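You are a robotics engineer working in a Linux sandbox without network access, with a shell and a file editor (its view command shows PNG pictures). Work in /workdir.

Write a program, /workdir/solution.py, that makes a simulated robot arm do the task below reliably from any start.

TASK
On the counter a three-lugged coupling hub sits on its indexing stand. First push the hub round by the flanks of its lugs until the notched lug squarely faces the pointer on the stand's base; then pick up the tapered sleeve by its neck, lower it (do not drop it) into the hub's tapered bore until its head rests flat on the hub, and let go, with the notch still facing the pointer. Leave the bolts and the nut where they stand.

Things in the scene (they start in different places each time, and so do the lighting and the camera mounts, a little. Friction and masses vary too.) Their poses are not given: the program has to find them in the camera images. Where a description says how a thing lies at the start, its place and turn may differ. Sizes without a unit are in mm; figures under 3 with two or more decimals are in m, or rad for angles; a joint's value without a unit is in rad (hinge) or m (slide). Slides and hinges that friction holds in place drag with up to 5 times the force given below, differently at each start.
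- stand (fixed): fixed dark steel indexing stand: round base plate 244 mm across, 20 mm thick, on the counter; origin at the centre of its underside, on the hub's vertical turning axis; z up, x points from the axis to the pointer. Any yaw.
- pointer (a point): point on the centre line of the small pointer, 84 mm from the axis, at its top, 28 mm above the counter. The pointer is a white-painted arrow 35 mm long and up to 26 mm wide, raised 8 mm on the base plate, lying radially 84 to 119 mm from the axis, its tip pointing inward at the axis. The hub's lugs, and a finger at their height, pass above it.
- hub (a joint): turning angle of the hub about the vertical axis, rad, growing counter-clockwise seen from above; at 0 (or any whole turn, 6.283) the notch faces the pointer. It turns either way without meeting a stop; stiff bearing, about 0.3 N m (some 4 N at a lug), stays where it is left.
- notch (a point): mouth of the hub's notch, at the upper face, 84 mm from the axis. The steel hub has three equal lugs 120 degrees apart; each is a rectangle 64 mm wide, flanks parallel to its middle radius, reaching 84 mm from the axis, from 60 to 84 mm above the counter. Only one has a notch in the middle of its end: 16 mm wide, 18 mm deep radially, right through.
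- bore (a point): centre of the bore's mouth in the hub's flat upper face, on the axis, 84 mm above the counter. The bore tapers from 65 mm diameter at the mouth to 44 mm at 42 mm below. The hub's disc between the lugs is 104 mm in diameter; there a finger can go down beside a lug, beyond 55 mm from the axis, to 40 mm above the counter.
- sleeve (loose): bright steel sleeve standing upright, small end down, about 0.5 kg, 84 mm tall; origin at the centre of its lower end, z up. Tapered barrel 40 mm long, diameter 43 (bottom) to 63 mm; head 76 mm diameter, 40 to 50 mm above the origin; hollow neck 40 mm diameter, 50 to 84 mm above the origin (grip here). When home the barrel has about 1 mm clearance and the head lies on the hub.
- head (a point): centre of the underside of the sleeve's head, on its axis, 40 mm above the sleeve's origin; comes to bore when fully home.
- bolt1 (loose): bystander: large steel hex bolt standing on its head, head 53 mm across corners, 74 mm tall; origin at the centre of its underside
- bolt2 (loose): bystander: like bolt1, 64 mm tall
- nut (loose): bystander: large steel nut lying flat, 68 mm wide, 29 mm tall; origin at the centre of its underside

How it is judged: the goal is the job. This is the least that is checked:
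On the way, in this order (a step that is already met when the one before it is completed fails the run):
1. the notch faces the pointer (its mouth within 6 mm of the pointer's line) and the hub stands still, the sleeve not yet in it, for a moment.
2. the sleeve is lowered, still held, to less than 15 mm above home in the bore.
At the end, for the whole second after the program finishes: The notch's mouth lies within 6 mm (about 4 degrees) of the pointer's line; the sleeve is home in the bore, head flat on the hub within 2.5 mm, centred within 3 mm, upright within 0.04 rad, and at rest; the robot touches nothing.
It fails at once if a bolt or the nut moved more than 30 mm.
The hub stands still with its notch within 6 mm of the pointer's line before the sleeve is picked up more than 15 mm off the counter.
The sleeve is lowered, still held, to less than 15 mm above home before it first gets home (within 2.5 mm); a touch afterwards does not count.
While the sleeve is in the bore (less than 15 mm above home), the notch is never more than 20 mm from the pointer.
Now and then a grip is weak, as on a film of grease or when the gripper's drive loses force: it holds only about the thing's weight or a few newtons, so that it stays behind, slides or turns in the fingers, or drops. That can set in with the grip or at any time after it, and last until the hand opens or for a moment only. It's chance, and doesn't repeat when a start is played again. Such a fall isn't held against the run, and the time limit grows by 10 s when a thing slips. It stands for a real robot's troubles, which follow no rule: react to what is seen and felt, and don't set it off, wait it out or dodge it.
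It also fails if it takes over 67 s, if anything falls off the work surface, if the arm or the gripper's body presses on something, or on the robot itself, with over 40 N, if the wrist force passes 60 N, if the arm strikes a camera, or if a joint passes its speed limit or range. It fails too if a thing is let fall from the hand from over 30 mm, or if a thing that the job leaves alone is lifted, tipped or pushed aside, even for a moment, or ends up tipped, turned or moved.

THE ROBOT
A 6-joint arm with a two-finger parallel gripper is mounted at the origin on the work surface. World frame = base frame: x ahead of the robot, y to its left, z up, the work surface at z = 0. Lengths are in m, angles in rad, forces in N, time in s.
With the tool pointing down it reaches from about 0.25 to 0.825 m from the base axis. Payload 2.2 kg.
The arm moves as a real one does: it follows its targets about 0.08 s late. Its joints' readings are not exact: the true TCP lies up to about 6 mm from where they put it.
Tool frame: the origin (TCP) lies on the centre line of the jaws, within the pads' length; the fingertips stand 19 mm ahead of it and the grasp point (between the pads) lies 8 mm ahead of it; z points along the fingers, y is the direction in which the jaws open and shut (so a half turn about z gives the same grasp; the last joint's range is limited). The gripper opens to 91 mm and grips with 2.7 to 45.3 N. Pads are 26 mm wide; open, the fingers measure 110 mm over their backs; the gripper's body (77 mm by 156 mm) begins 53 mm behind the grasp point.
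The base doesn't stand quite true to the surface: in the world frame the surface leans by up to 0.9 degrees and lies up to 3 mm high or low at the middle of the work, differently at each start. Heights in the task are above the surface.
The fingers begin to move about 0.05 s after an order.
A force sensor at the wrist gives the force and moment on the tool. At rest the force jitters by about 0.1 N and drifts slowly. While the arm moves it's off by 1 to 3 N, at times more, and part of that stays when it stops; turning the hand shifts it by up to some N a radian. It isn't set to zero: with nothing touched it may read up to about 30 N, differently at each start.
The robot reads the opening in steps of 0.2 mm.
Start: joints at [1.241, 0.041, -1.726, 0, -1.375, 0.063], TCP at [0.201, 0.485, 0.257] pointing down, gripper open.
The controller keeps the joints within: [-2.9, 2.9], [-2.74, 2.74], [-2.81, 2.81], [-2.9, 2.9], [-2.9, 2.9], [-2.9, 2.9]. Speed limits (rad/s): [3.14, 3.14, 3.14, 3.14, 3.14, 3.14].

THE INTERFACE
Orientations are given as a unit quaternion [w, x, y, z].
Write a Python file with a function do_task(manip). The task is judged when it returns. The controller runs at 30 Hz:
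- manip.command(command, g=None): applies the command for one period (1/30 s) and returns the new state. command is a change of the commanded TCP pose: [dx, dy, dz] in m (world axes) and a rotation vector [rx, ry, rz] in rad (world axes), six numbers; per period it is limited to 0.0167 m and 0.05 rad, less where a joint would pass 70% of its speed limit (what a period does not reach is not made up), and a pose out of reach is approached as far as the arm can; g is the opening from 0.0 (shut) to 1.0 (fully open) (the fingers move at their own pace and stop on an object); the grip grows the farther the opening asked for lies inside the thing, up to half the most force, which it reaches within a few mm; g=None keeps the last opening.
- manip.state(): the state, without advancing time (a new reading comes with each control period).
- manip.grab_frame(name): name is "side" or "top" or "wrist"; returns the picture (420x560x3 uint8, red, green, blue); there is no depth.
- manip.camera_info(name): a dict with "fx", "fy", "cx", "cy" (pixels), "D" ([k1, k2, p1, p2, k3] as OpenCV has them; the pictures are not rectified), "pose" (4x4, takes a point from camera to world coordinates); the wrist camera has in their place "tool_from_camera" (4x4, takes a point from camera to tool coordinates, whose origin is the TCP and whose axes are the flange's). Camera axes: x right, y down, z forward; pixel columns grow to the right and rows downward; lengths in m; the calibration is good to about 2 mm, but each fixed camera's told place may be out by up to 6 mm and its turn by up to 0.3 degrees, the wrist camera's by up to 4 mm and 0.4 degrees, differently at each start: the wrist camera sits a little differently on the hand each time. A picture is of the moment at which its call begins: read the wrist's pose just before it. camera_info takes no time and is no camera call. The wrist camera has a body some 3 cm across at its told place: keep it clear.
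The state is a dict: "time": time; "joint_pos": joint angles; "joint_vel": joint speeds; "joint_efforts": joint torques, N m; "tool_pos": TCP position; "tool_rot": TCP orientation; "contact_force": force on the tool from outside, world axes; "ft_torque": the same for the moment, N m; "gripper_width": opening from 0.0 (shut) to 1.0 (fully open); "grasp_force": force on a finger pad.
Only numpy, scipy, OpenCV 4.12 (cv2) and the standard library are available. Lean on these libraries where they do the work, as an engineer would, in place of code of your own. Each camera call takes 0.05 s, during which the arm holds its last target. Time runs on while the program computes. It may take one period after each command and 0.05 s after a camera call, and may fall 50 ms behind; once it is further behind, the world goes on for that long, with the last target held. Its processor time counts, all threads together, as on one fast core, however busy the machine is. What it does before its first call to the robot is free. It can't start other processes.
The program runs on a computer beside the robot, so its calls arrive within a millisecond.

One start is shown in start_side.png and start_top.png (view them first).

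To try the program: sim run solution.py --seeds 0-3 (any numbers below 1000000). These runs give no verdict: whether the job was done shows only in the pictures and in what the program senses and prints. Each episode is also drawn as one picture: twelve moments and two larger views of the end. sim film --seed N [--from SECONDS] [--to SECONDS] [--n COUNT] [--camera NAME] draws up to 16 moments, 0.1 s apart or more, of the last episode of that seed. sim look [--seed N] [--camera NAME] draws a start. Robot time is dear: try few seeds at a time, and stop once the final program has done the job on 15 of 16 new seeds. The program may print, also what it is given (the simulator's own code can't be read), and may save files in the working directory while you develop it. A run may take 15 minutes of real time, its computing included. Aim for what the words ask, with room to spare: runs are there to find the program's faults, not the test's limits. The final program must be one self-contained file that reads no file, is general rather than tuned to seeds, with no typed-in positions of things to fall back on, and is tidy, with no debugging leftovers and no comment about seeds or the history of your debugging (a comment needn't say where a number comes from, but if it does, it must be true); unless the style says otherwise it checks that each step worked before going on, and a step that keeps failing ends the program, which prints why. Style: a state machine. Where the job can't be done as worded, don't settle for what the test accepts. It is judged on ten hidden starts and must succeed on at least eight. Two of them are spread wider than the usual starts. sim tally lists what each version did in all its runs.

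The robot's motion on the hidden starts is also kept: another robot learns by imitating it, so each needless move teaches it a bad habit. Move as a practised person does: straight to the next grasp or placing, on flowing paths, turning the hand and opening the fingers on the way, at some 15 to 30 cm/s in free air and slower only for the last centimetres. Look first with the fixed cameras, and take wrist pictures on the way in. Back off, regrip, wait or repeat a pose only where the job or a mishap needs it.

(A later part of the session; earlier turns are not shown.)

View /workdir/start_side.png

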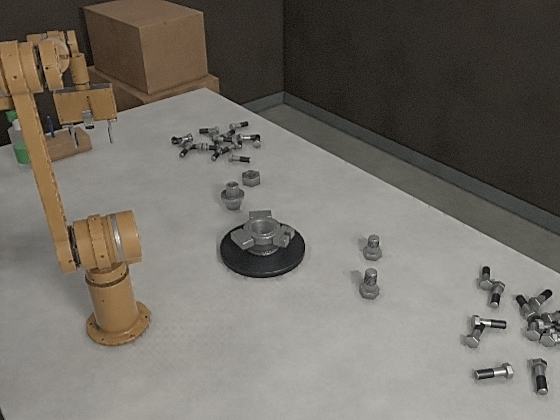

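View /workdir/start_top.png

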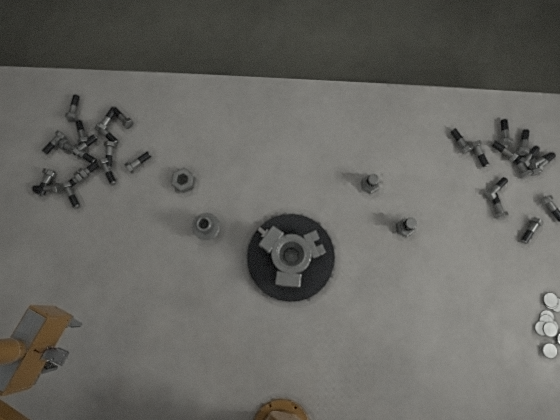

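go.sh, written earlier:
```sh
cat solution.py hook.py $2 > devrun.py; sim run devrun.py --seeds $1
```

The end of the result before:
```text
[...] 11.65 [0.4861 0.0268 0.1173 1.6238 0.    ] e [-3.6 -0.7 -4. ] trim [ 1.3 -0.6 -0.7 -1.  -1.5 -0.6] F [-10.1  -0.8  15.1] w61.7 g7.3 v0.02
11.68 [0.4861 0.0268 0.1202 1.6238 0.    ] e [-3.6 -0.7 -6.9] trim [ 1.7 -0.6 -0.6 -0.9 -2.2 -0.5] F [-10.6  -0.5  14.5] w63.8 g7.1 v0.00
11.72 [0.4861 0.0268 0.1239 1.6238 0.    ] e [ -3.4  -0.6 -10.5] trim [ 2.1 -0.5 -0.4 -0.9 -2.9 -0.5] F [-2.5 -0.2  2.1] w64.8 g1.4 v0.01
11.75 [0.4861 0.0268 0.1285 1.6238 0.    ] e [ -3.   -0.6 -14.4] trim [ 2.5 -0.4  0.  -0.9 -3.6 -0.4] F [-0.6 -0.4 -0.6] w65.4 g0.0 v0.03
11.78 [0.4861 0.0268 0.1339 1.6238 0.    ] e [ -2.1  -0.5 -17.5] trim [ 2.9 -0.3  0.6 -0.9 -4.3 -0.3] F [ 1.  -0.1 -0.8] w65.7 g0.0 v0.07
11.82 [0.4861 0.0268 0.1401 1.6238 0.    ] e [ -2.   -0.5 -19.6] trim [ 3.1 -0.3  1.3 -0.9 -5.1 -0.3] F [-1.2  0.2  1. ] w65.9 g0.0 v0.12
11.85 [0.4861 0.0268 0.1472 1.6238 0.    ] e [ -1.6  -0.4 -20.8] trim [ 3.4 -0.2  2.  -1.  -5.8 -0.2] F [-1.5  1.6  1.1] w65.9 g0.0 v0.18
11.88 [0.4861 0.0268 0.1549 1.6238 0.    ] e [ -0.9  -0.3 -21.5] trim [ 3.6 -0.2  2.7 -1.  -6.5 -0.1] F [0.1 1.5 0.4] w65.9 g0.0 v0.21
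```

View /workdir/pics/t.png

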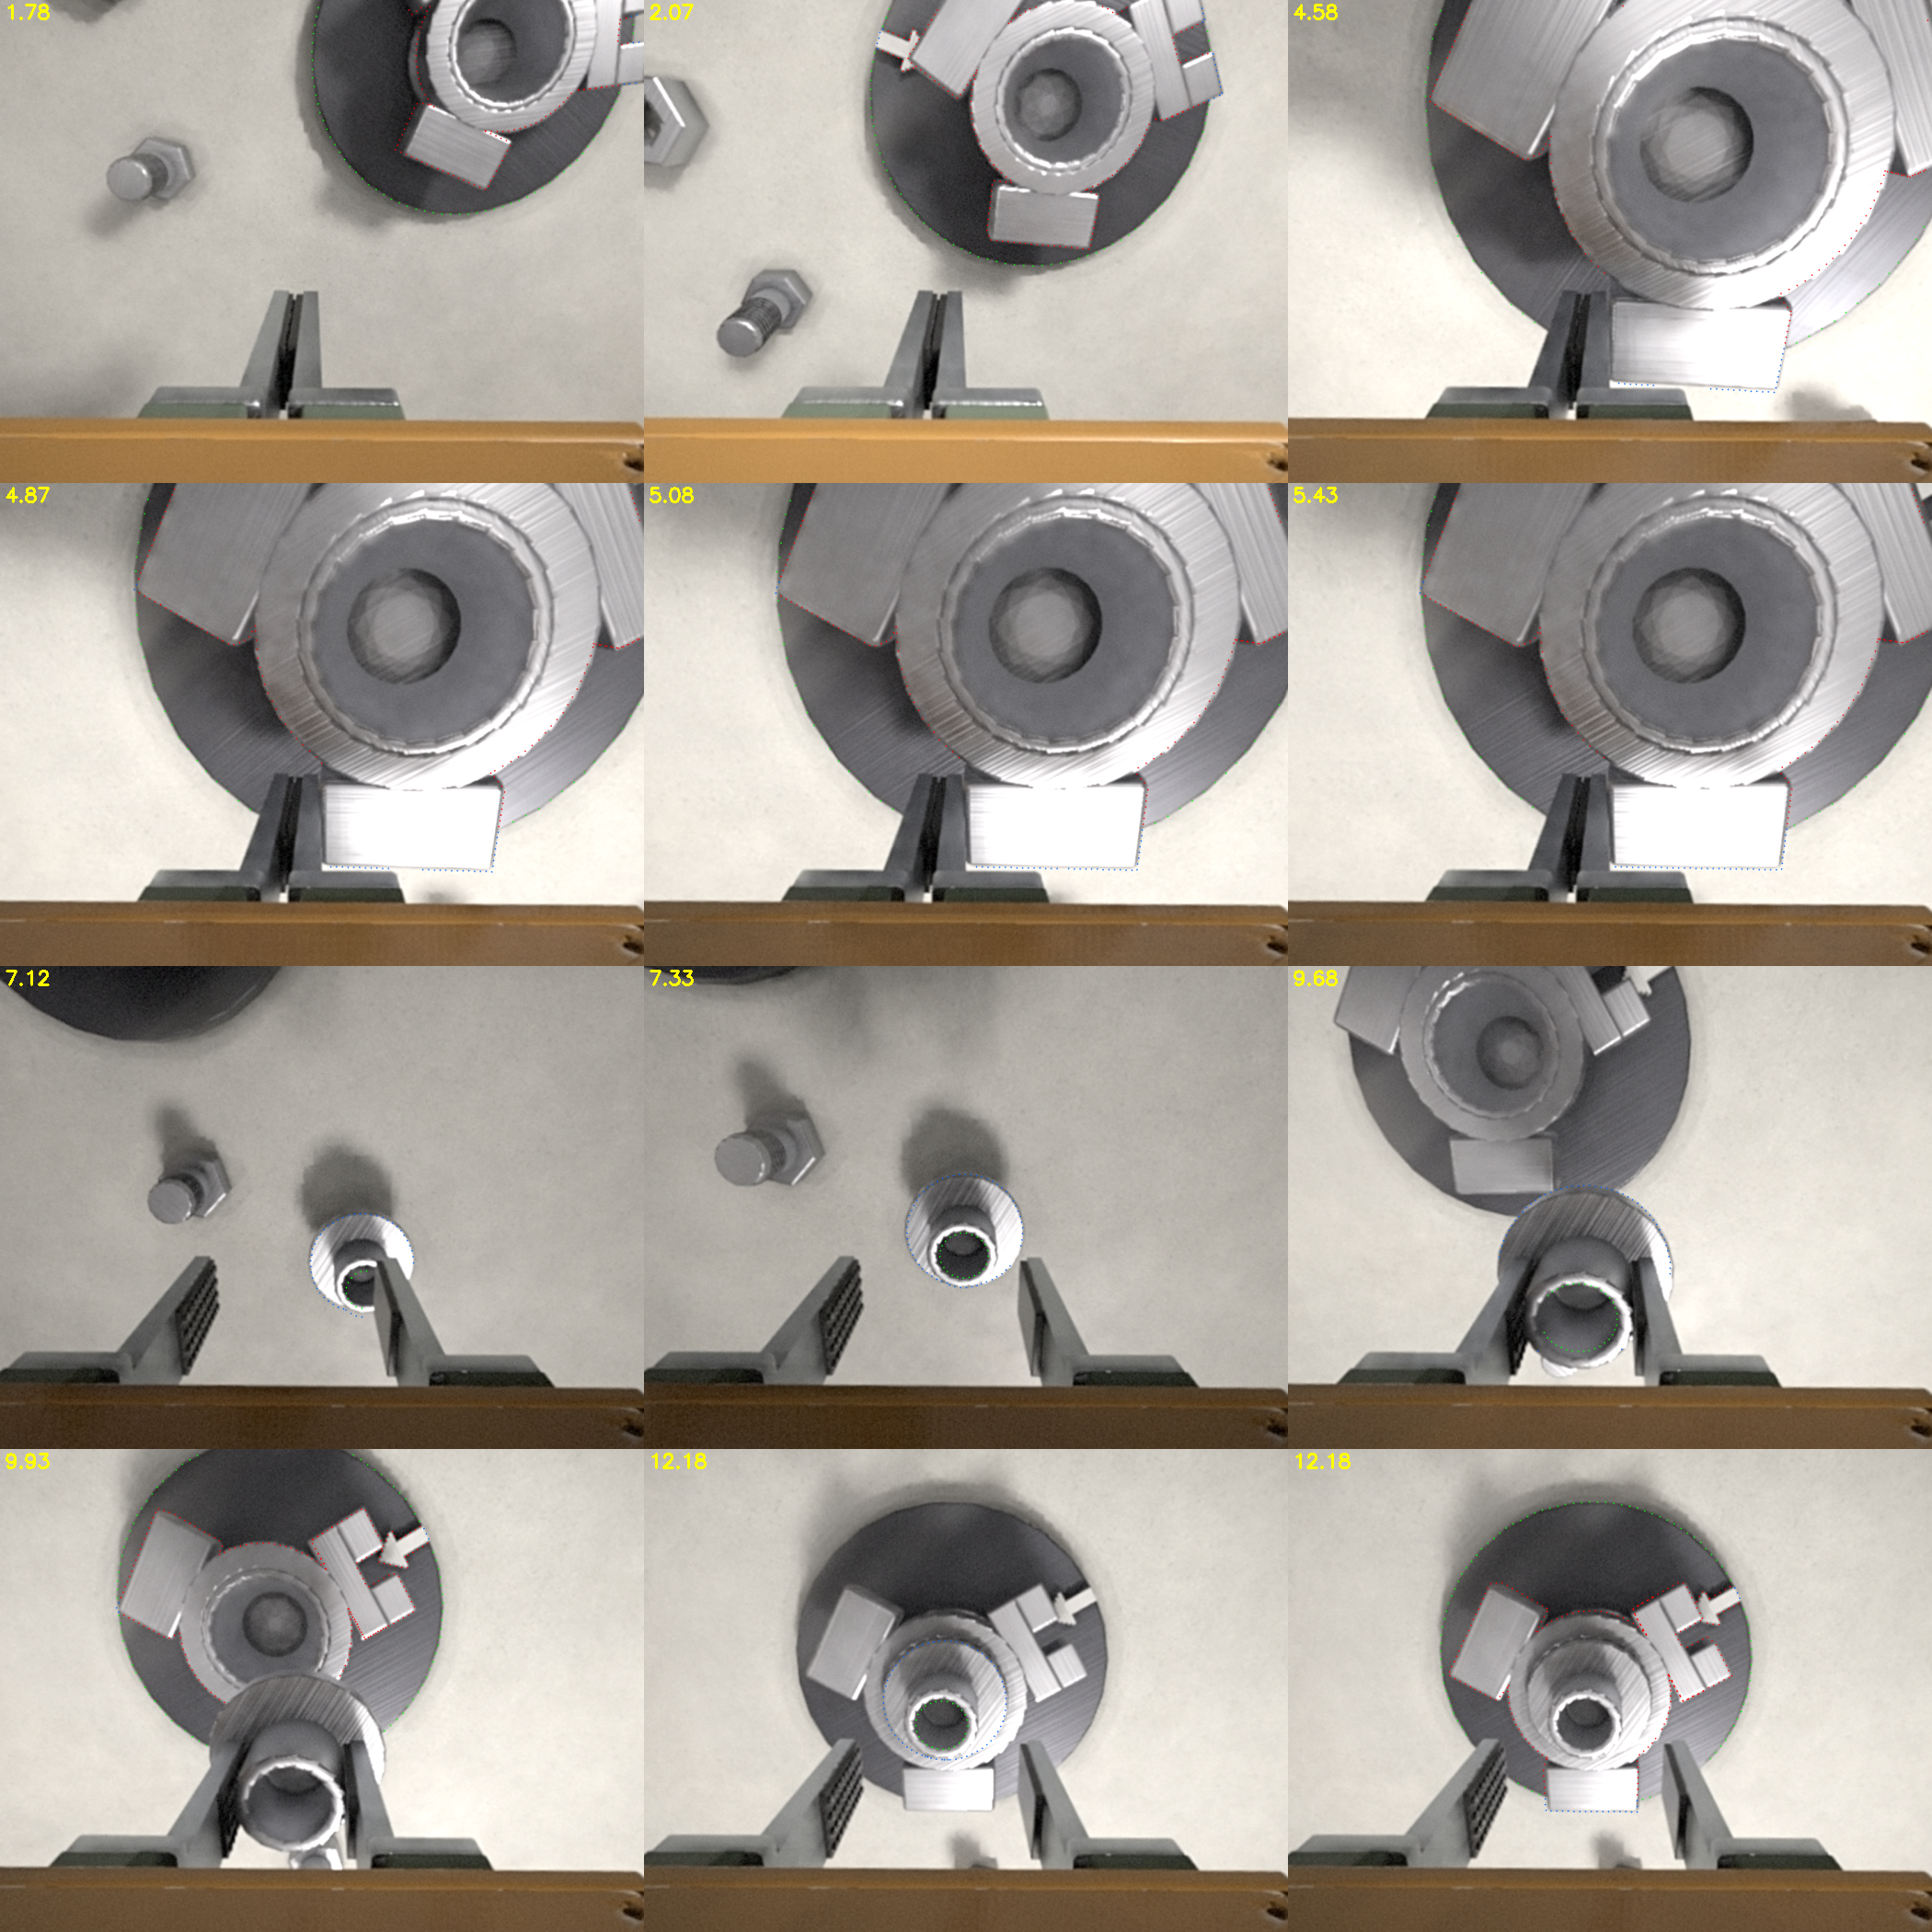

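```bash
cd /workdir && cat -n solution.py | sed -n 1,120p; cat ed.py go.sh
```

```bash
cd /workdir && cat -n solution.py | sed -n 480,830p
```

```bash
cd /workdir && cat -n solution.py | sed -n 830,1150p
```

```text
     1	"""Turn a three-lugged hub until its notch faces the pointer, then seat the tapered sleeve in it.
     2	
     3	The fixed cameras find the things; wrist pictures taken on the move refine each target by fitting
     4	the things' known silhouettes to the picture's edges. The job is a state machine (class Job):
     5	
     6	    survey -> reach_lug -> push -> reach_sleeve -> grip -> carry -> seat -> release -> inspect
     7	
     8	with leave_lug, recover, search, examine, reach_fallen and stand_up for mishaps.
     9	Units: m, rad, N, s.
    10	"""
    11	from collections import Counter, deque, namedtuple
    12	from operator import itemgetter
    13	
    14	import cv2
    15	import numpy as np
    16	from scipy.ndimage import gaussian_filter1d, maximum_filter
    17	from scipy.optimize import least_squares
    18	from scipy.spatial.transform import Rotation
    19	
    20	cv2.setNumThreads(1)
    21	
    22	
    23	class Failure(Exception):
    24	    """The job cannot go on."""
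    25	
    26	
    27	# ================================================================ shapes
    28	
    29	PLATE_R, PLATE_TOP = 0.122, 0.020
    30	POINTER_TOP = 0.028
    31	HUB_R, HUB_TOP = 0.052, 0.084
    32	LUG_ROOT, LUG_END, LUG_HALF, LUG_BOTTOM = 0.050, 0.084, 0.032, 0.060
    33	LUG_PITCH = 2 * np.pi / 3
    34	NOTCH_HALF, NOTCH_ROOT = 0.008, 0.066
    35	FOOT_R, BARREL_R = 0.0215, 0.0315
    36	HEAD_R, HEAD_BOTTOM, HEAD_TOP = 0.038, 0.040, 0.050
    37	NECK_R, HOLE_R, SLEEVE_TOP = 0.020, 0.0137, 0.084
    38	NECK_UP = np.arctan2(HEAD_R - FOOT_R, HEAD_BOTTOM)              # slope of the axis, lying on foot and head,
    39	NECK_DOWN = np.arctan2(NECK_R - HEAD_R, SLEEVE_TOP - HEAD_TOP)  # and on head and neck
    40	BEVEL = 0.0007  # what rounded edges take off a silhouette
    41	OPENING, FINGER_THICK, TIP_AHEAD, PADS_AHEAD = 0.091, 0.0095, 0.019, 0.008
    42	MIN_REACH, MAX_REACH = 0.25, 0.82  # of the wrist from the base axis
    43	WRIST_BEHIND = 0.30                # about how far the wrist lies behind the TCP
    44	
    45	# A convex piece of a thing. It hides the outlines of pieces on its own or a lower layer.
    46	# `shade` tells how it stands out from what lies behind it; a SCREEN only hides.
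    47	Part = namedtuple("Part", "points layer shade")
    48	BRIGHT, DARK, EITHER, SCREEN = 1, -1, 0, None
    49	
    50	
    51	def wrap(angle):
    52	    return (angle + np.pi) % (2 * np.pi) - np.pi
    53	
    54	
    55	def bearing(point):
    56	    return np.arctan2(point[1], point[0])
    57	
    58	
    59	def up(height):
    60	    return np.array([0.0, 0.0, height])
    61	
    62	
    63	def turn(angle):
    64	    """Rotation matrix about the vertical."""
    65	    return cv2.Rodrigues(up(angle))[0]
    66	
    67	
    68	def box(xs, ys, zs):
    69	    return np.array([(x, y, z) for x in xs for y in ys for z in zs])
    70	
    71	
    72	def rings(*radius_height):
    73	    a = np.linspace(0, 2 * np.pi, 32, endpoint=False)
    74	    return np.vstack([np.c_[r * np.cos(a), r * np.sin(a), np.full_like(a, z)] for r, z in radius_height])
    75	
    76	
    77	def lug_block(end, right, left):
    78	    return box((LUG_ROOT, end - BEVEL), (right + BEVEL / 2, left - BEVEL / 2), (LUG_BOTTOM, HUB_TOP))
    79	
    80	
    81	PLATE = [Part(rings((PLATE_R - BEVEL, 0.0), (PLATE_R - BEVEL, PLATE_TOP)), 0, DARK)]
    82	POINTER = [Part(np.vstack([box((0.084,), (-0.001, 0.001), (PLATE_TOP, POINTER_TOP)),
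    83	                           box((0.098, 0.100), (-0.013, 0.013), (PLATE_TOP, POINTER_TOP))]), 1, BRIGHT),
    84	           Part(box((0.096, 0.119), (-0.006, 0.006), (PLATE_TOP, POINTER_TOP)), 1, BRIGHT)]
    85	HUB = [Part(points, 2, BRIGHT) for points in (
    86	    rings((HUB_R - BEVEL, LUG_BOTTOM), (HUB_R - BEVEL, HUB_TOP)),
    87	    lug_block(NOTCH_ROOT, -LUG_HALF, LUG_HALF),
    88	    lug_block(LUG_END, NOTCH_HALF, LUG_HALF),
    89	    lug_block(LUG_END, -LUG_HALF, -NOTCH_HALF),
    90	    lug_block(LUG_END, -LUG_HALF, LUG_HALF) @ turn(LUG_PITCH).T,
    91	    lug_block(LUG_END, -LUG_HALF, LUG_HALF) @ turn(-LUG_PITCH).T)]
    92	SLEEVE = [Part(points, 3, EITHER) for points in (
    93	    rings((FOOT_R, 0.0), (BARREL_R, HEAD_BOTTOM + 0.002)),
    94	    rings((HEAD_R - BEVEL, HEAD_BOTTOM), (HEAD_R - BEVEL, HEAD_TOP)),
    95	    rings((NECK_R, HEAD_TOP - 0.002), (NECK_R, SLEEVE_TOP)))]
    96	HOLE = [Part(rings((HOLE_R, SLEEVE_TOP)), 4, DARK)]
    97	OPEN_PADS = [Part(box((-0.0118, 0.0118), (s * OPENING / 2, s * (OPENING / 2 + 0.003)), (-0.0215, 0.017)), 0, DARK)
    98	             for s in (-1, 1)]
    99	
   100	
   101	def placed(parts, position, rotation=np.eye(3)):
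   102	    return [part._replace(points=part.points @ rotation.T + position) for part in parts]
   103	
   104	
   105	def screens(parts):
   106	    return [part._replace(shade=SCREEN) for part in parts]
   107	
   108	
   109	def hand_parts(width):
   110	    """Fingers, their carriages and the gripper's body as the wrist camera sees them (tool frame)."""
   111	    half = width / 2
   112	    solids = [box((-0.015, 0.015), (s * (half - 0.002), s * (half + FINGER_THICK + 0.002)),
   113	                  (-0.045, TIP_AHEAD + 0.002)) for s in (-1, 1)]
   114	    solids.append(box((-0.04, 0.014), (-half - 0.036, half + 0.036), (-0.06, -0.045)))
   115	    solids.append(box((-0.04, 0.014), (-0.12, 0.12), (-0.07, -0.057)))
   116	    return [Part(points, 9, SCREEN) for points in solids]
   117	
   118	
   119	NOTCH_ANGLE, POINTER_ANGLE = 3, 4
   120	
s=open('solution.py').read()
def rep(a,b):
    global s
    assert s.count(a)==1,(s.count(a),a)
    s=s.replace(a,b)
def between(a,b,new):
    global s
    i=s.index(a);j=s.index(b,i);s=s[:i]+new+s[j:]
def save(): open('solution.py','w').write(s)
cat solution.py hook.py $2 > devrun.py; sim run devrun.py --seeds $1
```

```text
   480	        last = b
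   481	    path = np.vstack(pieces + [last + t * (points[-1] - last)])
   482	    run = np.r_[0, np.cumsum(np.linalg.norm(np.diff(path, axis=0), axis=1))]
   483	    even = np.linspace(0, run[-1], max(8, int(run[-1] / 0.002)))
   484	    return np.column_stack([np.interp(even, run, column) for column in path.T])
   485	
   486	
   487	def timed(path, attitude_from, attitude_to, turning=(0.0, 0.0), slow=(0.0, SPEED), end_speed=0.0):
   488	    """Rows of (pose, way left), one per period, along an evenly spaced path.
   489	
   490	    The hand turns between turning[0] after the start and turning[1] before the end;
   491	    the last slow[0] of the way is taken at no more than slow[1].
   492	    """
   493	    ds = np.linalg.norm(np.diff(path, axis=0), axis=1).max() + 1e-9
   494	    s = np.arange(len(path)) * ds
   495	    left = s[-1] - s
   496	    rate = gaussian_filter1d(1.0 * ((s >= min(turning[0], s[-1] / 3)) & (left >= min(turning[1], s[-1] / 2))), 4)
   497	    turned = (np.cumsum(rate) - rate[0]) / (rate.sum() - rate[0])
   498	    swing = np.subtract(attitude_to, attitude_from)
   499	    bend = np.linalg.norm(np.gradient(np.gradient(path, ds, axis=0), ds, axis=0), axis=1)
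   500	    v = np.minimum.reduce([np.where(left < slow[0], slow[1], SPEED), np.sqrt(ACCEL / (bend + 1e-6)),
   501	                           TURN_RATE / (np.linalg.norm(swing * [1, PITCH_EFFORT]) * np.gradient(turned, ds) + 1e-6)])
   502	    v[0], v[-1] = 0.0, end_speed
   503	    gain = 2 * ACCEL * s  # in speed squared, at full acceleration
   504	    v = np.sqrt(np.minimum(np.minimum.accumulate(v ** 2 - gain) + gain,
   505	                           np.minimum.accumulate((v ** 2 + gain)[::-1])[::-1] - gain).clip(0))
   506	    t = np.r_[0, np.cumsum(2 * ds / (v[1:] + v[:-1]))]
   507	    ticks = np.linspace(0, t[-1], int(np.ceil(t[-1] / DT)) + 1)[1:]
   508	    table = np.c_[path, attitude_from + np.outer(turned, swing), left]
   509	    return np.column_stack([np.interp(ticks, t, column) for column in table.T])
   510	
   511	
   512	class Arm:
   513	    """Tracks a reference pose, trimming out the joints' friction and sag."""
   514	
   515	    def __init__(self, manip):
   516	        self.manip = manip
   517	        self.state = manip.state()
   518	        self.sent_pos, self.sent_rot = self.pos.copy(), self.rot
   519	        heading = bearing(self.rot.apply([1, 0, 0]))
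   520	        self.ref = np.r_[self.pos, bearing(self.pos) + wrap(heading - bearing(self.pos)), 0.0]
   521	        self.history = deque([np.r_[self.time, self.ref]], maxlen=8)
   522	        self.forces = deque([self.state["contact_force"]], maxlen=8)
   523	        self.trim = np.zeros(6)
   524	        self.aim = np.zeros(5)
   525	        self.opening = OPENING
   526	
   527	    @property
   528	    def time(self):
   529	        return self.state["time"]
   530	
   531	    @property
   532	    def pos(self):
   533	        return np.asarray(self.state["tool_pos"])
   534	
   535	    @property
   536	    def rot(self):
   537	        return Rotation.from_quat(self.state["tool_rot"], scalar_first=True)
   538	
   539	    @property
   540	    def width(self):
   541	        return self.state["gripper_width"] * OPENING
   542	
   543	    def force(self, periods=2):
   544	        """The wrist force averaged over the latest periods."""
   545	        return np.mean(list(self.forces)[-periods:], axis=0)
   546	
   547	    def step(self, ref=None, trimming=True):
   548	        """One control period towards `ref`. Trimming should be off while the hand presses on something."""
   549	        if trimming:
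   550	            times, *columns = np.array(self.history).T
   551	            due = np.array([np.interp(self.time - LAG, times, column) for column in columns])
   552	            error = np.r_[due[:3] - self.pos, (hand_rotation(due[3:]) * self.rot.inv()).as_rotvec()]
   553	            self.trim = np.clip(self.trim + 0.12 * np.clip(error, -0.006, 0.006), -0.04, 0.04)
   554	        if ref is not None:
   555	            self.ref = np.array(ref, float)
   556	        move = self.ref[:3] + self.trim[:3] - self.sent_pos
   557	        spin = (Rotation.from_rotvec(self.trim[3:]) * hand_rotation(self.ref[3:]) * self.sent_rot.inv()).as_rotvec()
   558	        move *= min(1.0, 0.015 / (np.linalg.norm(move) + 1e-12))
   559	        spin *= min(1.0, 0.049 / (np.linalg.norm(spin) + 1e-12))
   560	        self.sent_pos = self.sent_pos + move
   561	        self.sent_rot = Rotation.from_rotvec(spin) * self.sent_rot
   562	        self.state = self.manip.command(np.r_[move, spin], self.opening / OPENING)
   563	        self.history.append(np.r_[self.time, self.ref])
   564	        self.forces.append(self.state["contact_force"])
   565	
   566	    def wait(self, periods, trimming=True):
   567	        for _ in range(periods):
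   568	            self.step(trimming=trimming)
   569	
   570	    def travel(self, via, corners=(), attitude=None, looks=(), **timing):
   571	        """Follow a rounded path through the points `via`, turning the hand to `attitude` on the way.
   572	
   573	        Yields after each period the way left and whether a picture is due; `looks` are the ways
   574	        left at which they are. Setting `aim` meanwhile shifts the rest of the path smoothly.
   575	        """
   576	        table = timed(rounded([self.ref[:3], *via], corners), self.ref[3:],
   577	                      self.ref[3:] if attitude is None else attitude, **timing)
   578	        wrist = table[-1, :3] - hand_rotation(table[-1, 3:5]).apply(up(WRIST_BEHIND))
   579	        if np.hypot(*wrist[:2]) > MAX_REACH:
   580	            raise Failure("the next place to go to is out of the arm's reach")
   581	        index = np.arange(len(table))
   582	        due = deque(np.interp(-way, -table[:, -1], index) for way in looks)
   583	        self.aim = eased = shift = np.zeros(5)
   584	        phase, look = -1.0, False
   585	        while phase < index[-1]:
   586	            looked, look = look, bool(due) and phase + 1 >= due[0]
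   587	            if look:
   588	                due.popleft()
   589	            phase += BRIDGE if look or looked else 1
   590	            *pose, left = (np.interp(phase, index, column) for column in table.T)
   591	            eased = eased + 0.4 * (self.aim - eased)
   592	            shift = shift + 0.4 * (eased - shift)
   593	            self.step(pose + shift)
   594	            yield left, look
   595	
   596	    def go(self, via, corners=(), attitude=None, **timing):
   597	        for _ in self.travel(via, corners, attitude, **timing):
   598	            pass
   599	
   600	
   601	# ================================================================ the job
   602	
   603	PUSH_RADIUS = 0.071                         # middle of the shut fingers: along the lug,
   604	PUSH_SIDE = LUG_HALF + FINGER_THICK         # across it,
   605	PUSH_HEIGHT = LUG_BOTTOM + TIP_AHEAD        # and the TCP above the counter
   606	ENTRY_GAP = 0.14                            # angle between finger and flank on the way down
   607	PUSH_RATE, PUSH_ACCEL = 1.25, 4.0
   608	ALIGNED = 0.03                              # angle from notch to pointer accepted after a push,
   609	STILL_ALIGNED = 0.05                        # and at later checks
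   610	GRIP_HEIGHT = HEAD_TOP + 0.007 + TIP_AHEAD  # TCP above the sleeve's origin
   611	READY_OPENING = 0.066
   612	CLEAR_HEIGHT = 0.185                        # TCP height at which the empty hand crosses the work
   613	CARRY_HEIGHT = HUB_TOP + 0.030              # of the sleeve's lower end
   614	HOME_HEIGHT = HUB_TOP - HEAD_BOTTOM
   615	FALLEN_GRIP = 0.072                         # where along its axis a lying sleeve is gripped,
   616	FALLEN_TILT = 0.5                           # the hand leaning out over the neck by this much
   617	MAX_VISITS = 5
   618	
   619	
   620	class Job:
   621	    """Each state is a method that does one step, checks it and returns the next state."""
   622	
   623	    def __init__(self, manip):
   624	        self.arm = Arm(manip)
   625	        self.eyes = Eyes(self.arm)
   626	        self.lookout = self.arm.ref.copy()  # a pose that leaves the fixed cameras a clear view
   627	        self.first_top = None               # the top view from before anything was moved
   628	        self.stand = None                   # as in stand_parts
   629	        self.pointer_sigma = None
   630	        self.lug = 0.0                      # the pushed lug's angle, less the notch's
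   631	        self.sense = 1                      # +1 to push counter-clockwise
   632	        self.beside_lug = False
   633	        self.sleeve = None                  # origin of the upright sleeve where it last rested
   634	        self.free_spot = None               # where it stood at first
   635	        self.sighting = None                # roughly where a dropped sleeve lies
   636	        self.fallen = None                  # its pose, as in fallen_parts
   637	        self.hang = None                    # from the TCP to the held sleeve's origin
   638	        self.seated = False
   639	        self.trouble = "none"
   640	
   641	    def run(self):
   642	        state, visits = self.survey, Counter()
   643	        while state:
   644	            visits[state] += 1
   645	            if visits[state] > MAX_VISITS:
   646	                raise Failure(f"step '{state.__name__}' was tried {MAX_VISITS} times; last trouble: {self.trouble}")
   647	            print(f"{self.arm.time:5.1f} s  {state.__name__}")
   648	            state = state()
   649	
   650	    def because(self, trouble, state):
   651	        """Report what went wrong and go on with the state that deals with it."""
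   652	        self.trouble = trouble
   653	        print(f"         {trouble}")
   654	        return state
   655	
   656	    # ---------------------------------------------------------------- looking
   657	
   658	    def misalignment(self):
   659	        """The turn that would bring the notch to the pointer."""
   660	        return wrap(self.stand[POINTER_ANGLE] - self.stand[NOTCH_ANGLE])
   661	
   662	    def home(self):
   663	        return self.stand[:3] + up(HOME_HEIGHT)
   664	
   665	    def see_stand(self, view, place=0.003, angle=0.03):
   666	        """Update the stand from a wrist view, its place and the hub's angle being known to about this much."""
   667	        sigma = [place, place, place, angle, self.pointer_sigma, 0.006, 0.006]
   668	        search = {0: 2.2 * place, 1: 2.2 * place, NOTCH_ANGLE: 1.5 * angle}
   669	        if self.seated:
   670	            view.hidden += screens(sleeve_parts(self.home()))
   671	        fit = fit_model(view, stand_parts, self.stand, sigma, search)
   672	        if fit.support < 0.4 or fit.count < 35:
   673	            return False
   674	        self.stand, self.pointer_sigma = fit.p.copy(), max(fit.sigma[POINTER_ANGLE], 0.004)
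   675	        return True
   676	
   677	    @staticmethod
   678	    def see_sleeve(view, guess, place, height=0.004, support=0.38):
   679	        """The upright sleeve's origin from a wrist view, or None if it is not near the guess."""
   680	        fit = fit_model(view, sleeve_parts, guess, [place, place, height],
   681	                        {0: 2.5 * place, 1: 2.5 * place, 2: 2 * height}, spacing=3)
   682	        return fit.p if fit.support > support and fit.count > 25 else None
   683	
   684	    def see_held_sleeve(self, view):
   685	        """Measure how the sleeve hangs, in case it has slid down in the fingers."""
   686	        found = self.see_sleeve(view, self.arm.pos + self.hang - up(0.010), 0.0015, 0.008)
   687	        if found is not None:
   688	            self.hang = found - self.arm.pos
   689	
   690	    def survey(self):
   691	        """Find the stand, the notch, the pointer and the sleeve with the fixed cameras."""
   692	        self.first_top, side = self.eyes.fixed("top"), self.eyes.fixed("side")
   693	        fit = find_stand(self.first_top)
   694	        if fit.support < 0.6:
   695	            return self.because("the top camera cannot make out the stand", self.survey)
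   696	        self.stand, self.pointer_sigma = fit.p.copy(), fit.sigma[POINTER_ANGLE]
   697	        support, self.sleeve = find_upright(self.first_top, side, self.stand)
   698	        if support < 0.6:
   699	            return self.because("the fixed cameras cannot make out the sleeve", self.survey)
   700	        self.free_spot = self.sleeve
   701	        self.eyes.calibrate()
   702	        return self.next_task(ALIGNED)
   703	
   704	    def next_task(self, tolerance):
   705	        """The state for what is left to do, or None when nothing is."""
   706	        if abs(self.misalignment()) > tolerance:
   707	            return self.reach_lug
   708	        return None if self.seated else self.reach_sleeve
   709	
   710	    # ---------------------------------------------------------------- moving
   711	
   712	    def way_out(self, height):
   713	        """Points and corners that lead the empty hand up to a height, first easing it off a lug's flank."""
   714	        start, via, corners = self.arm.ref[:3], [], []
   715	        if self.beside_lug:
   716	            start = self.arm.pos + turn(self.arm.ref[3]) @ [0, 0.008 * self.sense, 0.006]
   717	            via, corners, self.beside_lug = [start], [(0.008, 0.01)], False
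   718	        if start[2] < height - 0.035:
   719	            via, corners = via + [np.r_[start[:2], height]], corners + [(0.06, 0.12)]
   720	        return via, corners
   721	
   722	    def descend(self, target, see, looks, opening, rise=0.11, **timing):
   723	        """Bring the empty hand over and down to the pose target(), which see(view, seen) refines on the way.
   724	
   725	        True if the thing was seen and nothing was in the way.
   726	        """
   727	        arm, goal = self.arm, target()
   728	        above = goal[:3] - rise * hand_rotation(goal[3:]).apply([0, 0, 1])
   729	        via, corners = self.way_out(max(CLEAR_HEIGHT, above[2]))
   730	        seen, free, in_gap = False, arm.force(), True
   731	        for left, look in arm.travel(via + [above, goal[:3]], corners + [(0.13, rise - 0.045)], goal[3:], looks,
   732	                                     turning=(0.05 if via else 0.0, 0.06), slow=(0.03, 0.11), **timing):
   733	            in_gap &= arm.pos[2] < HUB_TOP + TIP_AHEAD + 0.012
   734	            if not in_gap:
   735	                arm.opening = opening
   736	            if look:
   737	                seen |= see(self.eyes.wrist(), seen)
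   738	                arm.aim = target() - goal
   739	            if left > 0.05:
   740	                free = arm.force(6)
   741	            elif not seen or np.linalg.norm(arm.force() - free) > 12:
   742	                return False
   743	        return True
   744	
   745	    # ---------------------------------------------------------------- turning the hub
   746	
   747	    def push_pose(self, lug_angle, centre, offset=0.0):
   748	        """The shut fingers flat against the trailing flank of a lug, the camera over the hub."""
   749	        local = np.array([PUSH_RADIUS, -self.sense * PUSH_SIDE, PUSH_HEIGHT]) + offset
   750	        return np.r_[centre + turn(lug_angle) @ local, lug_angle - np.pi, 0.0]
   751	
   752	    def entry_pose(self):
   753	        return self.push_pose(self.stand[NOTCH_ANGLE] + self.lug - self.sense * ENTRY_GAP, self.stand[:3])
   754	
   755	    def touching_angle(self):
   756	        """The lug's angle if its flank touches the fingers where they are measured to be."""
   757	        nominal = self.arm.ref[3] + np.pi
   758	        spoke = (self.arm.pos - self.stand[:3])[:2]
   759	        angle = bearing(spoke) + self.sense * np.arcsin(min(1.0, PUSH_SIDE / np.linalg.norm(spoke)))
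   760	        return nominal + wrap(angle - nominal)
   761	
   762	    def lug_cost(self, lug):
   763	        """How awkward the whole turn would be if this lug were pushed."""
   764	        start = self.stand[NOTCH_ANGLE] + lug
   765	        angles = np.linspace(start - self.sense * ENTRY_GAP, start + self.misalignment(), 5)
   766	        poses = [self.push_pose(angle, self.stand[:3]) for angle in angles]
   767	        twist = max(abs(pose[3] - bearing(pose)) for pose in poses)
   768	        reach = max(np.hypot(*pose[:2]) for pose in poses)
   769	        return (twist + 0.5 * abs(poses[0][3] - self.arm.ref[3])
   770	                + 50 * max(0, twist - YAW_SPAN) + 100 * max(0, reach - 0.78))
   771	
   772	    def reach_lug(self):
   773	        """Choose the shorter way round and the handiest lug, and bring the shut fingers down beside it."""
   774	        self.sense = 1 if self.misalignment() > 0 else -1
   775	        self.lug = min(LUG_PITCH * np.arange(-6, 7), key=self.lug_cost)
   776	
   777	        def see(view, seen):
   778	            before = self.stand[:3].copy()
   779	            if not self.see_stand(view, 0.003 if seen else 0.011):
   780	                return False
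   781	            if not seen:  # the top camera's error is much the same at the sleeve
   782	                self.sleeve = self.sleeve + self.stand[:3] - before
   783	            return True
   784	
   785	        arrived = self.descend(self.entry_pose, see, looks=(0.17, 0.10), opening=0.0, rise=0.13, end_speed=0.05)
   786	        return self.push if arrived else self.because("the lug was unseen or the way to it blocked", self.leave_lug)
   787	
   788	    def push(self):
   789	        """Sweep the fingers round the axis, measuring on the way how the hub lies against them."""
   790	        arm, sense, self.beside_lug = self.arm, self.sense, True
   791	        needed = (sense * self.misalignment() + 0.5) % (2 * np.pi) - 0.5
   792	        self.stand[POINTER_ANGLE] = self.stand[NOTCH_ANGLE] + sense * needed
   793	        looks = [way for way in (0.5, 0.2, 0.07) if way < needed - 0.05]
   794	        angle, centre, free = arm.ref[3] + np.pi, self.stand[:3].copy(), arm.force(4)
   795	        ordered = deque([angle] * 3, maxlen=3)
   796	        rate = 0.0
   797	        lead = 0.0          # how far the lug is seen to be ahead of touching_angle
   798	        press = 0.0         # how far the hand's target leads it, to overcome the bearing's drag
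   799	        give = np.zeros(3)  # how far the target yields to rubbing along the flank (lug axes)
   800	        for _ in range(round(8 / DT)):
   801	            load = (arm.force() - free) @ turn(angle)
   802	            if np.linalg.norm(load) > 42:
   803	                break
   804	            goal = self.stand[POINTER_ANGLE] + self.lug
   805	            to_order = max(0.0, sense * (goal - angle))
   806	            rate = min(rate + PUSH_ACCEL * DT, PUSH_RATE, 0.1 + 4 * to_order, to_order / DT)
   807	            angle += sense * rate * DT
   808	            behind = sense * (ordered[0] - self.touching_angle() - lead) * PUSH_RADIUS
   809	            press += 0.15 * np.clip(behind, -0.005, 0.005)
   810	            ordered.append(angle)
   811	            centre += 0.1 * (self.stand[:3] - centre)
   812	            give = np.clip(0.98 * give + 0.0001 * (load - np.clip(load, -3, 3)), -0.008, 0.008) * [1, 0, 1]
   813	            arm.step(self.push_pose(angle, centre, give + [0, sense * press, 0]), trimming=np.linalg.norm(load) < 4)
   814	
   815	            left = sense * (goal - self.touching_angle() - lead)
   816	            arrived = left < 0.008
   817	            if arrived:
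   818	                arm.wait(2, trimming=False)
   819	            self.stand[NOTCH_ANGLE] = self.touching_angle() + lead - self.lug
   820	            if arrived or (looks and left < looks[0]):
   821	                looks = looks[1:]
   822	                seen = self.see_stand(self.eyes.wrist(), angle=0.03 if lead else 0.05)
   823	                lead = self.stand[NOTCH_ANGLE] + self.lug - self.touching_angle()
   824	                if arrived and sense * self.misalignment() < ALIGNED / 2:
   825	                    if seen and abs(self.misalignment()) < ALIGNED and not self.seated:
   826	                        return self.reach_sleeve
   827	                    break
   828	        return self.because("the push needs checking from above", self.leave_lug)
   829	
   830	    def leave_lug(self):
```

```text
   830	    def leave_lug(self):
   831	        """Rise clear and take a fresh look at the hub."""
   832	        via, corners = self.way_out(CLEAR_HEIGHT + 0.02)
   833	        if via:
   834	            self.arm.go(via, corners[:-1])
   835	        self.arm.wait(3)
   836	        view = self.eyes.wrist()
   837	        if not (self.see_stand(view, angle=0.12) or self.see_stand(view, place=0.012)):
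   838	            raise Failure("the wrist camera cannot make out the hub")
   839	        return self.next_task(ALIGNED)
   840	
   841	    # ---------------------------------------------------------------- fitting the sleeve
   842	
   843	    def reach_sleeve(self):
   844	        """Bring the open fingers down about the neck, turning the hand only as far as the wrist needs."""
   845	        bearings = bearing(self.sleeve), bearing(self.stand)
   846	        yaw = np.clip(self.arm.ref[3], max(bearings) - YAW_SPAN, min(bearings) + YAW_SPAN)
   847	
   848	        def see(view, seen):
   849	            found = self.see_sleeve(view, self.sleeve, 0.003 if seen else 0.008)
   850	            if found is not None:
   851	                self.sleeve = found
   852	            return found is not None
   853	
   854	        arrived = self.descend(lambda: np.r_[self.sleeve + up(GRIP_HEIGHT), yaw, 0.0], see,
   855	                               looks=(0.115, 0.07), opening=READY_OPENING)
   856	        return self.grip if arrived else self.because("the sleeve was unseen or the way to it blocked", self.recover)
   857	
   858	    def holding(self):
   859	        return -0.003 < self.arm.width - 2 * NECK_R < 0.004
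   860	
   861	    def close_hand(self):
   862	        """Close on the neck; true if the fingers stopped at its width."""
   863	        arm = self.arm
   864	        arm.opening = 2 * NECK_R - 0.010
   865	        for _ in range(24):
   866	            before = arm.width
   867	            arm.step()
   868	            if before < READY_OPENING - 0.01 and abs(arm.width - before) < 0.0005:
   869	                break
   870	        return self.holding()
   871	
   872	    def open_hand(self):
   873	        """Take the pressure off and open until the fingers are clear of the neck."""
   874	        arm = self.arm
   875	        arm.opening = READY_OPENING
   876	        eased = np.r_[arm.ref[:2], max(arm.ref[2], arm.pos[2] - arm.trim[2]), arm.ref[3:]]
   877	        for _ in range(30):
   878	            arm.step(eased, trimming=False)
   879	            if arm.width > 2 * NECK_R + 0.010:
   880	                return
   881	        raise Failure("the hand does not open")
   882	
   883	    def grip(self):
   884	        """Close on the neck and note how the sleeve hangs."""
   885	        if not self.close_hand():
   886	            return self.because("the fingers missed the neck", self.recover)
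   887	        self.hang = self.sleeve - self.arm.pos
   888	        return self.carry
   889	
   890	    def carry(self):
   891	        """Lift the sleeve over whatever stands between and bring its foot into the bore's mouth."""
   892	        arm = self.arm
   893	        height = self.stand[2] + CARRY_HEIGHT - self.hang[2]
   894	
   895	        def mouth():
   896	            return self.stand[:3] + up(HUB_TOP - 0.010) - self.hang
   897	
   898	        goal = mouth()
   899	        via = [np.r_[arm.ref[:2], height], np.r_[goal[:2], height], goal]
   900	        for left, look in arm.travel(via, [(0.05, 0.07), (0.06, 0.028)], looks=(0.125, 0.06),
   901	                                     slow=(0.02, 0.07), end_speed=0.06):
   902	            if not self.holding():
   903	                return self.because("the sleeve slipped out on the way", self.recover)
   904	            if look:
   905	                view = self.eyes.wrist()
   906	                if left > 0.08:
   907	                    self.see_held_sleeve(view)
   908	                else:
   909	                    view.hidden += screens(sleeve_parts(arm.pos + self.hang))
   910	                    self.see_stand(view)
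   911	                arm.aim = np.r_[mouth() - goal, 0, 0]
   912	        return self.seat
   913	
   914	    def lower(self, floor):
   915	        """Lower the held sleeve until something carries it, giving way sideways.
   916	
   917	        Returns how far above `floor`, the TCP height at which that is expected, it stopped.
   918	        """
   919	        arm = self.arm
   920	        free, ref = arm.force(6), arm.ref.copy()
   921	        for _ in range(round(4 / DT)):
   922	            load, gap = arm.force() - free, arm.pos[2] - floor
   923	            if load[2] > (7 if gap < 0.003 else 14) or gap < -0.008 or not self.holding():
   924	                break
   925	            sideways = np.linalg.norm(load[:2])
   926	            ref[:2] += 0.00006 * np.clip(sideways - 2.5, 0, 8) * load[:2] / (sideways + 1e-9)
   927	            ref[2] -= np.clip(6 * (ref[2] - floor), 0.018, 0.06) * DT
   928	            arm.step(ref, trimming=gap > 0.008 and load[2] < 3)
   929	        return gap
   930	
   931	    def seat(self):
   932	        """Lower the sleeve until its head rests on the hub."""
   933	        gap = self.lower(self.home()[2] - self.hang[2])
   934	        if not self.holding():
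   935	            return self.because("the sleeve slipped out over the bore", self.recover)
   936	        if gap > 0.006:
   937	            self.see_held_sleeve(self.eyes.wrist())
   938	            if (self.arm.pos + self.hang - self.home())[2] > 0.006:
   939	                return self.because("the sleeve stopped short of home", self.carry)
   940	        print(f"         landed {1000 * gap:+.1f} mm from the expected height")
   941	        return self.release
   942	
   943	    def release(self):
   944	        """Let go and rise clear."""
   945	        self.open_hand()
   946	        self.arm.go([self.arm.ref[:3] + up(0.075)])
   947	        return self.inspect
   948	
   949	    def inspect(self):
   950	        """Check that the sleeve is home and the notch still at the pointer."""
   951	        view = self.eyes.wrist()
   952	        found = self.see_sleeve(view, self.home(), 0.003, height=0.001)  # if it stood high, it would seem off centre
   953	        if found is None:
   954	            return self.because("the sleeve is not to be seen in the bore", self.recover)
   955	        self.seated = True
   956	        if not self.see_stand(view):
   957	            return self.because("the hub is not to be seen", self.leave_lug)
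   958	        off = np.linalg.norm(found[:2] - self.stand[:2])
   959	        print(f"         notch {1000 * LUG_END * self.misalignment():+.1f} mm from the pointer, "
   960	              f"sleeve seen {1000 * off:.1f} mm off centre")
   961	        if off > 0.0045:
   962	            self.sleeve, self.seated = found, False
   963	            return self.because("the sleeve is not home", self.reach_sleeve)
   964	        return self.next_task(STILL_ALIGNED)
   965	
   966	    # ---------------------------------------------------------------- mishaps
   967	
   968	    def recover(self):
   969	        """The grip failed: look whether the sleeve stands where it was left, or in the bore."""
   970	        arm = self.arm
   971	        self.open_hand()
   972	        spot = min(self.sleeve, self.home(), key=lambda place: np.linalg.norm(place[:2] - arm.pos[:2]))
   973	        if np.linalg.norm(spot[:2] - arm.pos[:2]) > 0.06:
   974	            return self.search
   975	        arm.go([np.r_[arm.ref[:2], max(arm.ref[2], spot[2] + GRIP_HEIGHT + 0.08)]])
   976	        arm.wait(6)
   977	        view = self.eyes.wrist()
   978	        found = self.see_sleeve(view, spot, 0.009, support=0.5)
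   979	        if found is None:
   980	            return self.search
   981	        self.sleeve = found
   982	        return self.reach_sleeve
   983	
   984	    def search(self):
   985	        """Clear the fixed cameras' view and find the sleeve anew, standing or lying."""
   986	        arm = self.arm
   987	        via, corners = self.way_out(self.lookout[2])
   988	        arm.go(via + [self.lookout[:3]], corners, self.lookout[3:], turning=(0.05, 0.0))
   989	        arm.wait(6)
   990	        top, side = self.eyes.fixed("top"), self.eyes.fixed("side")
   991	        stand = find_stand(top)
   992	        if stand.support > 0.6 and abs(wrap(stand.p[NOTCH_ANGLE] - self.stand[NOTCH_ANGLE])) > STILL_ALIGNED:
   993	            self.stand[NOTCH_ANGLE] = stand.p[NOTCH_ANGLE]
   994	        shift = self.stand[:3] - stand.p[:3]  # from the top camera's world to the wrist camera's
   995	        in_bore = sleeve_support(top, side, stand.p[:3] + up(HOME_HEIGHT))
   996	        support, origin = max(find_upright(top, side, stand.p), in_bore, key=itemgetter(0))
   997	        if support > 0.7:
   998	            self.sleeve = origin + shift
   999	            return self.next_task(STILL_ALIGNED)
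  1000	        self.sighting = find_newcomer(top, self.first_top, stand.p) + shift[:2]
  1001	        return self.examine
  1002	
  1003	    def examine(self):
  1004	        """Find out from close above how the dropped sleeve lies."""
  1005	        yaw = bearing(self.sighting)
  1006	        self.arm.go([np.r_[self.sighting, 0.21] - turn(yaw) @ [0.04, 0, 0]], attitude=[yaw, 0.0])
  1007	        self.arm.wait(3)
  1008	        fit = find_fallen(self.eyes.wrist(), self.sighting, self.stand)
  1009	        if fit.support < 0.55:
  1010	            return self.because("the dropped sleeve cannot be made out", self.search)
  1011	        self.fallen = fit.p
  1012	        return self.reach_fallen
  1013	
  1014	    @staticmethod
  1015	    def neck_pose(fallen, attitude):
  1016	        """The hand's pose with its pads about the neck of a sleeve that lies as given."""
  1017	        neck = fallen[:3] + (FALLEN_GRIP - HEAD_BOTTOM) * fallen_rotation(fallen)[:, 2]
  1018	        return np.r_[neck - hand_rotation(attitude).apply(up(PADS_AHEAD)), attitude]
  1019	
  1020	    def reach_fallen(self):
  1021	        """Grip the neck of the lying sleeve, the jaws square to its axis."""
  1022	        facing = wrap(self.fallen[3] - bearing(self.fallen))
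  1023	        flip = 0.0 if abs(facing) < np.pi / 2 else np.pi
  1024	        yaw_offset = bearing(self.fallen) + wrap(facing + flip) - self.fallen[3]
  1025	
  1026	        def target():
  1027	            return self.neck_pose(self.fallen, [self.fallen[3] + yaw_offset, FALLEN_TILT * np.cos(flip)])
  1028	
  1029	        def see(view, _seen):
  1030	            fit = fit_fallen(view, self.fallen)
  1031	            if fit.support > 0.5:
  1032	                self.fallen = fit.p
  1033	            return fit.support > 0.5
  1034	
  1035	        if self.descend(target, see, looks=(0.10, 0.07), opening=READY_OPENING, rise=0.13):
  1036	            if self.close_hand():
  1037	                return self.stand_up
  1038	            self.open_hand()
  1039	        return self.because("the lying sleeve could not be gripped", self.search)
  1040	
  1041	    def stand_up(self):
  1042	        """Swing the sleeve upright and set it down for a square grip; from neck down this takes two goes."""
  1043	        arm = self.arm
  1044	        slope = np.pi / 2 if self.fallen[4] > 0 else NECK_UP
  1045	        spot, lift = np.r_[self.fallen[:2], self.fallen[2] - resting_height(self.fallen[4])], 0.025
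  1046	        if np.linalg.norm(spot[:2] - self.stand[:2]) < PLATE_R + HEAD_R + 0.01:
  1047	            spot, lift = self.free_spot, CARRY_HEIGHT
  1048	        after = np.r_[spot + up(resting_height(slope)), self.fallen[3], slope]
  1049	        rest = self.neck_pose(after, [arm.ref[3], arm.ref[4] - np.sign(arm.ref[4]) * (slope - self.fallen[4])])
  1050	        via = [np.r_[arm.ref[:2], rest[2] + lift], rest[:3] + up(lift), rest[:3] + up(0.012)]
  1051	        for _ in arm.travel(via, [(0.03, 0.03), (0.02, 0.01)], rest[3:], turning=(0.02, 0.005), end_speed=0.04):
  1052	            if not self.holding():
  1053	                self.open_hand()
  1054	                return self.because("the sleeve slipped out while being stood up", self.search)
  1055	        if self.lower(rest[2]) > 0.015 and self.holding():
  1056	            raise Failure("something is in the way where the sleeve was to be stood up")
  1057	        self.open_hand()
  1058	        if slope == NECK_UP:
  1059	            self.fallen = after
  1060	            return self.reach_fallen
  1061	        self.sleeve = spot
  1062	        return self.next_task(STILL_ALIGNED)
  1063	
  1064	
  1065	def do_task(manip):
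  1066	    try:
  1067	        Job(manip).run()
  1068	        print("done: the notch faces the pointer and the sleeve is home")
  1069	    except Failure as failure:
  1070	        print(f"stopped: {failure}")
```

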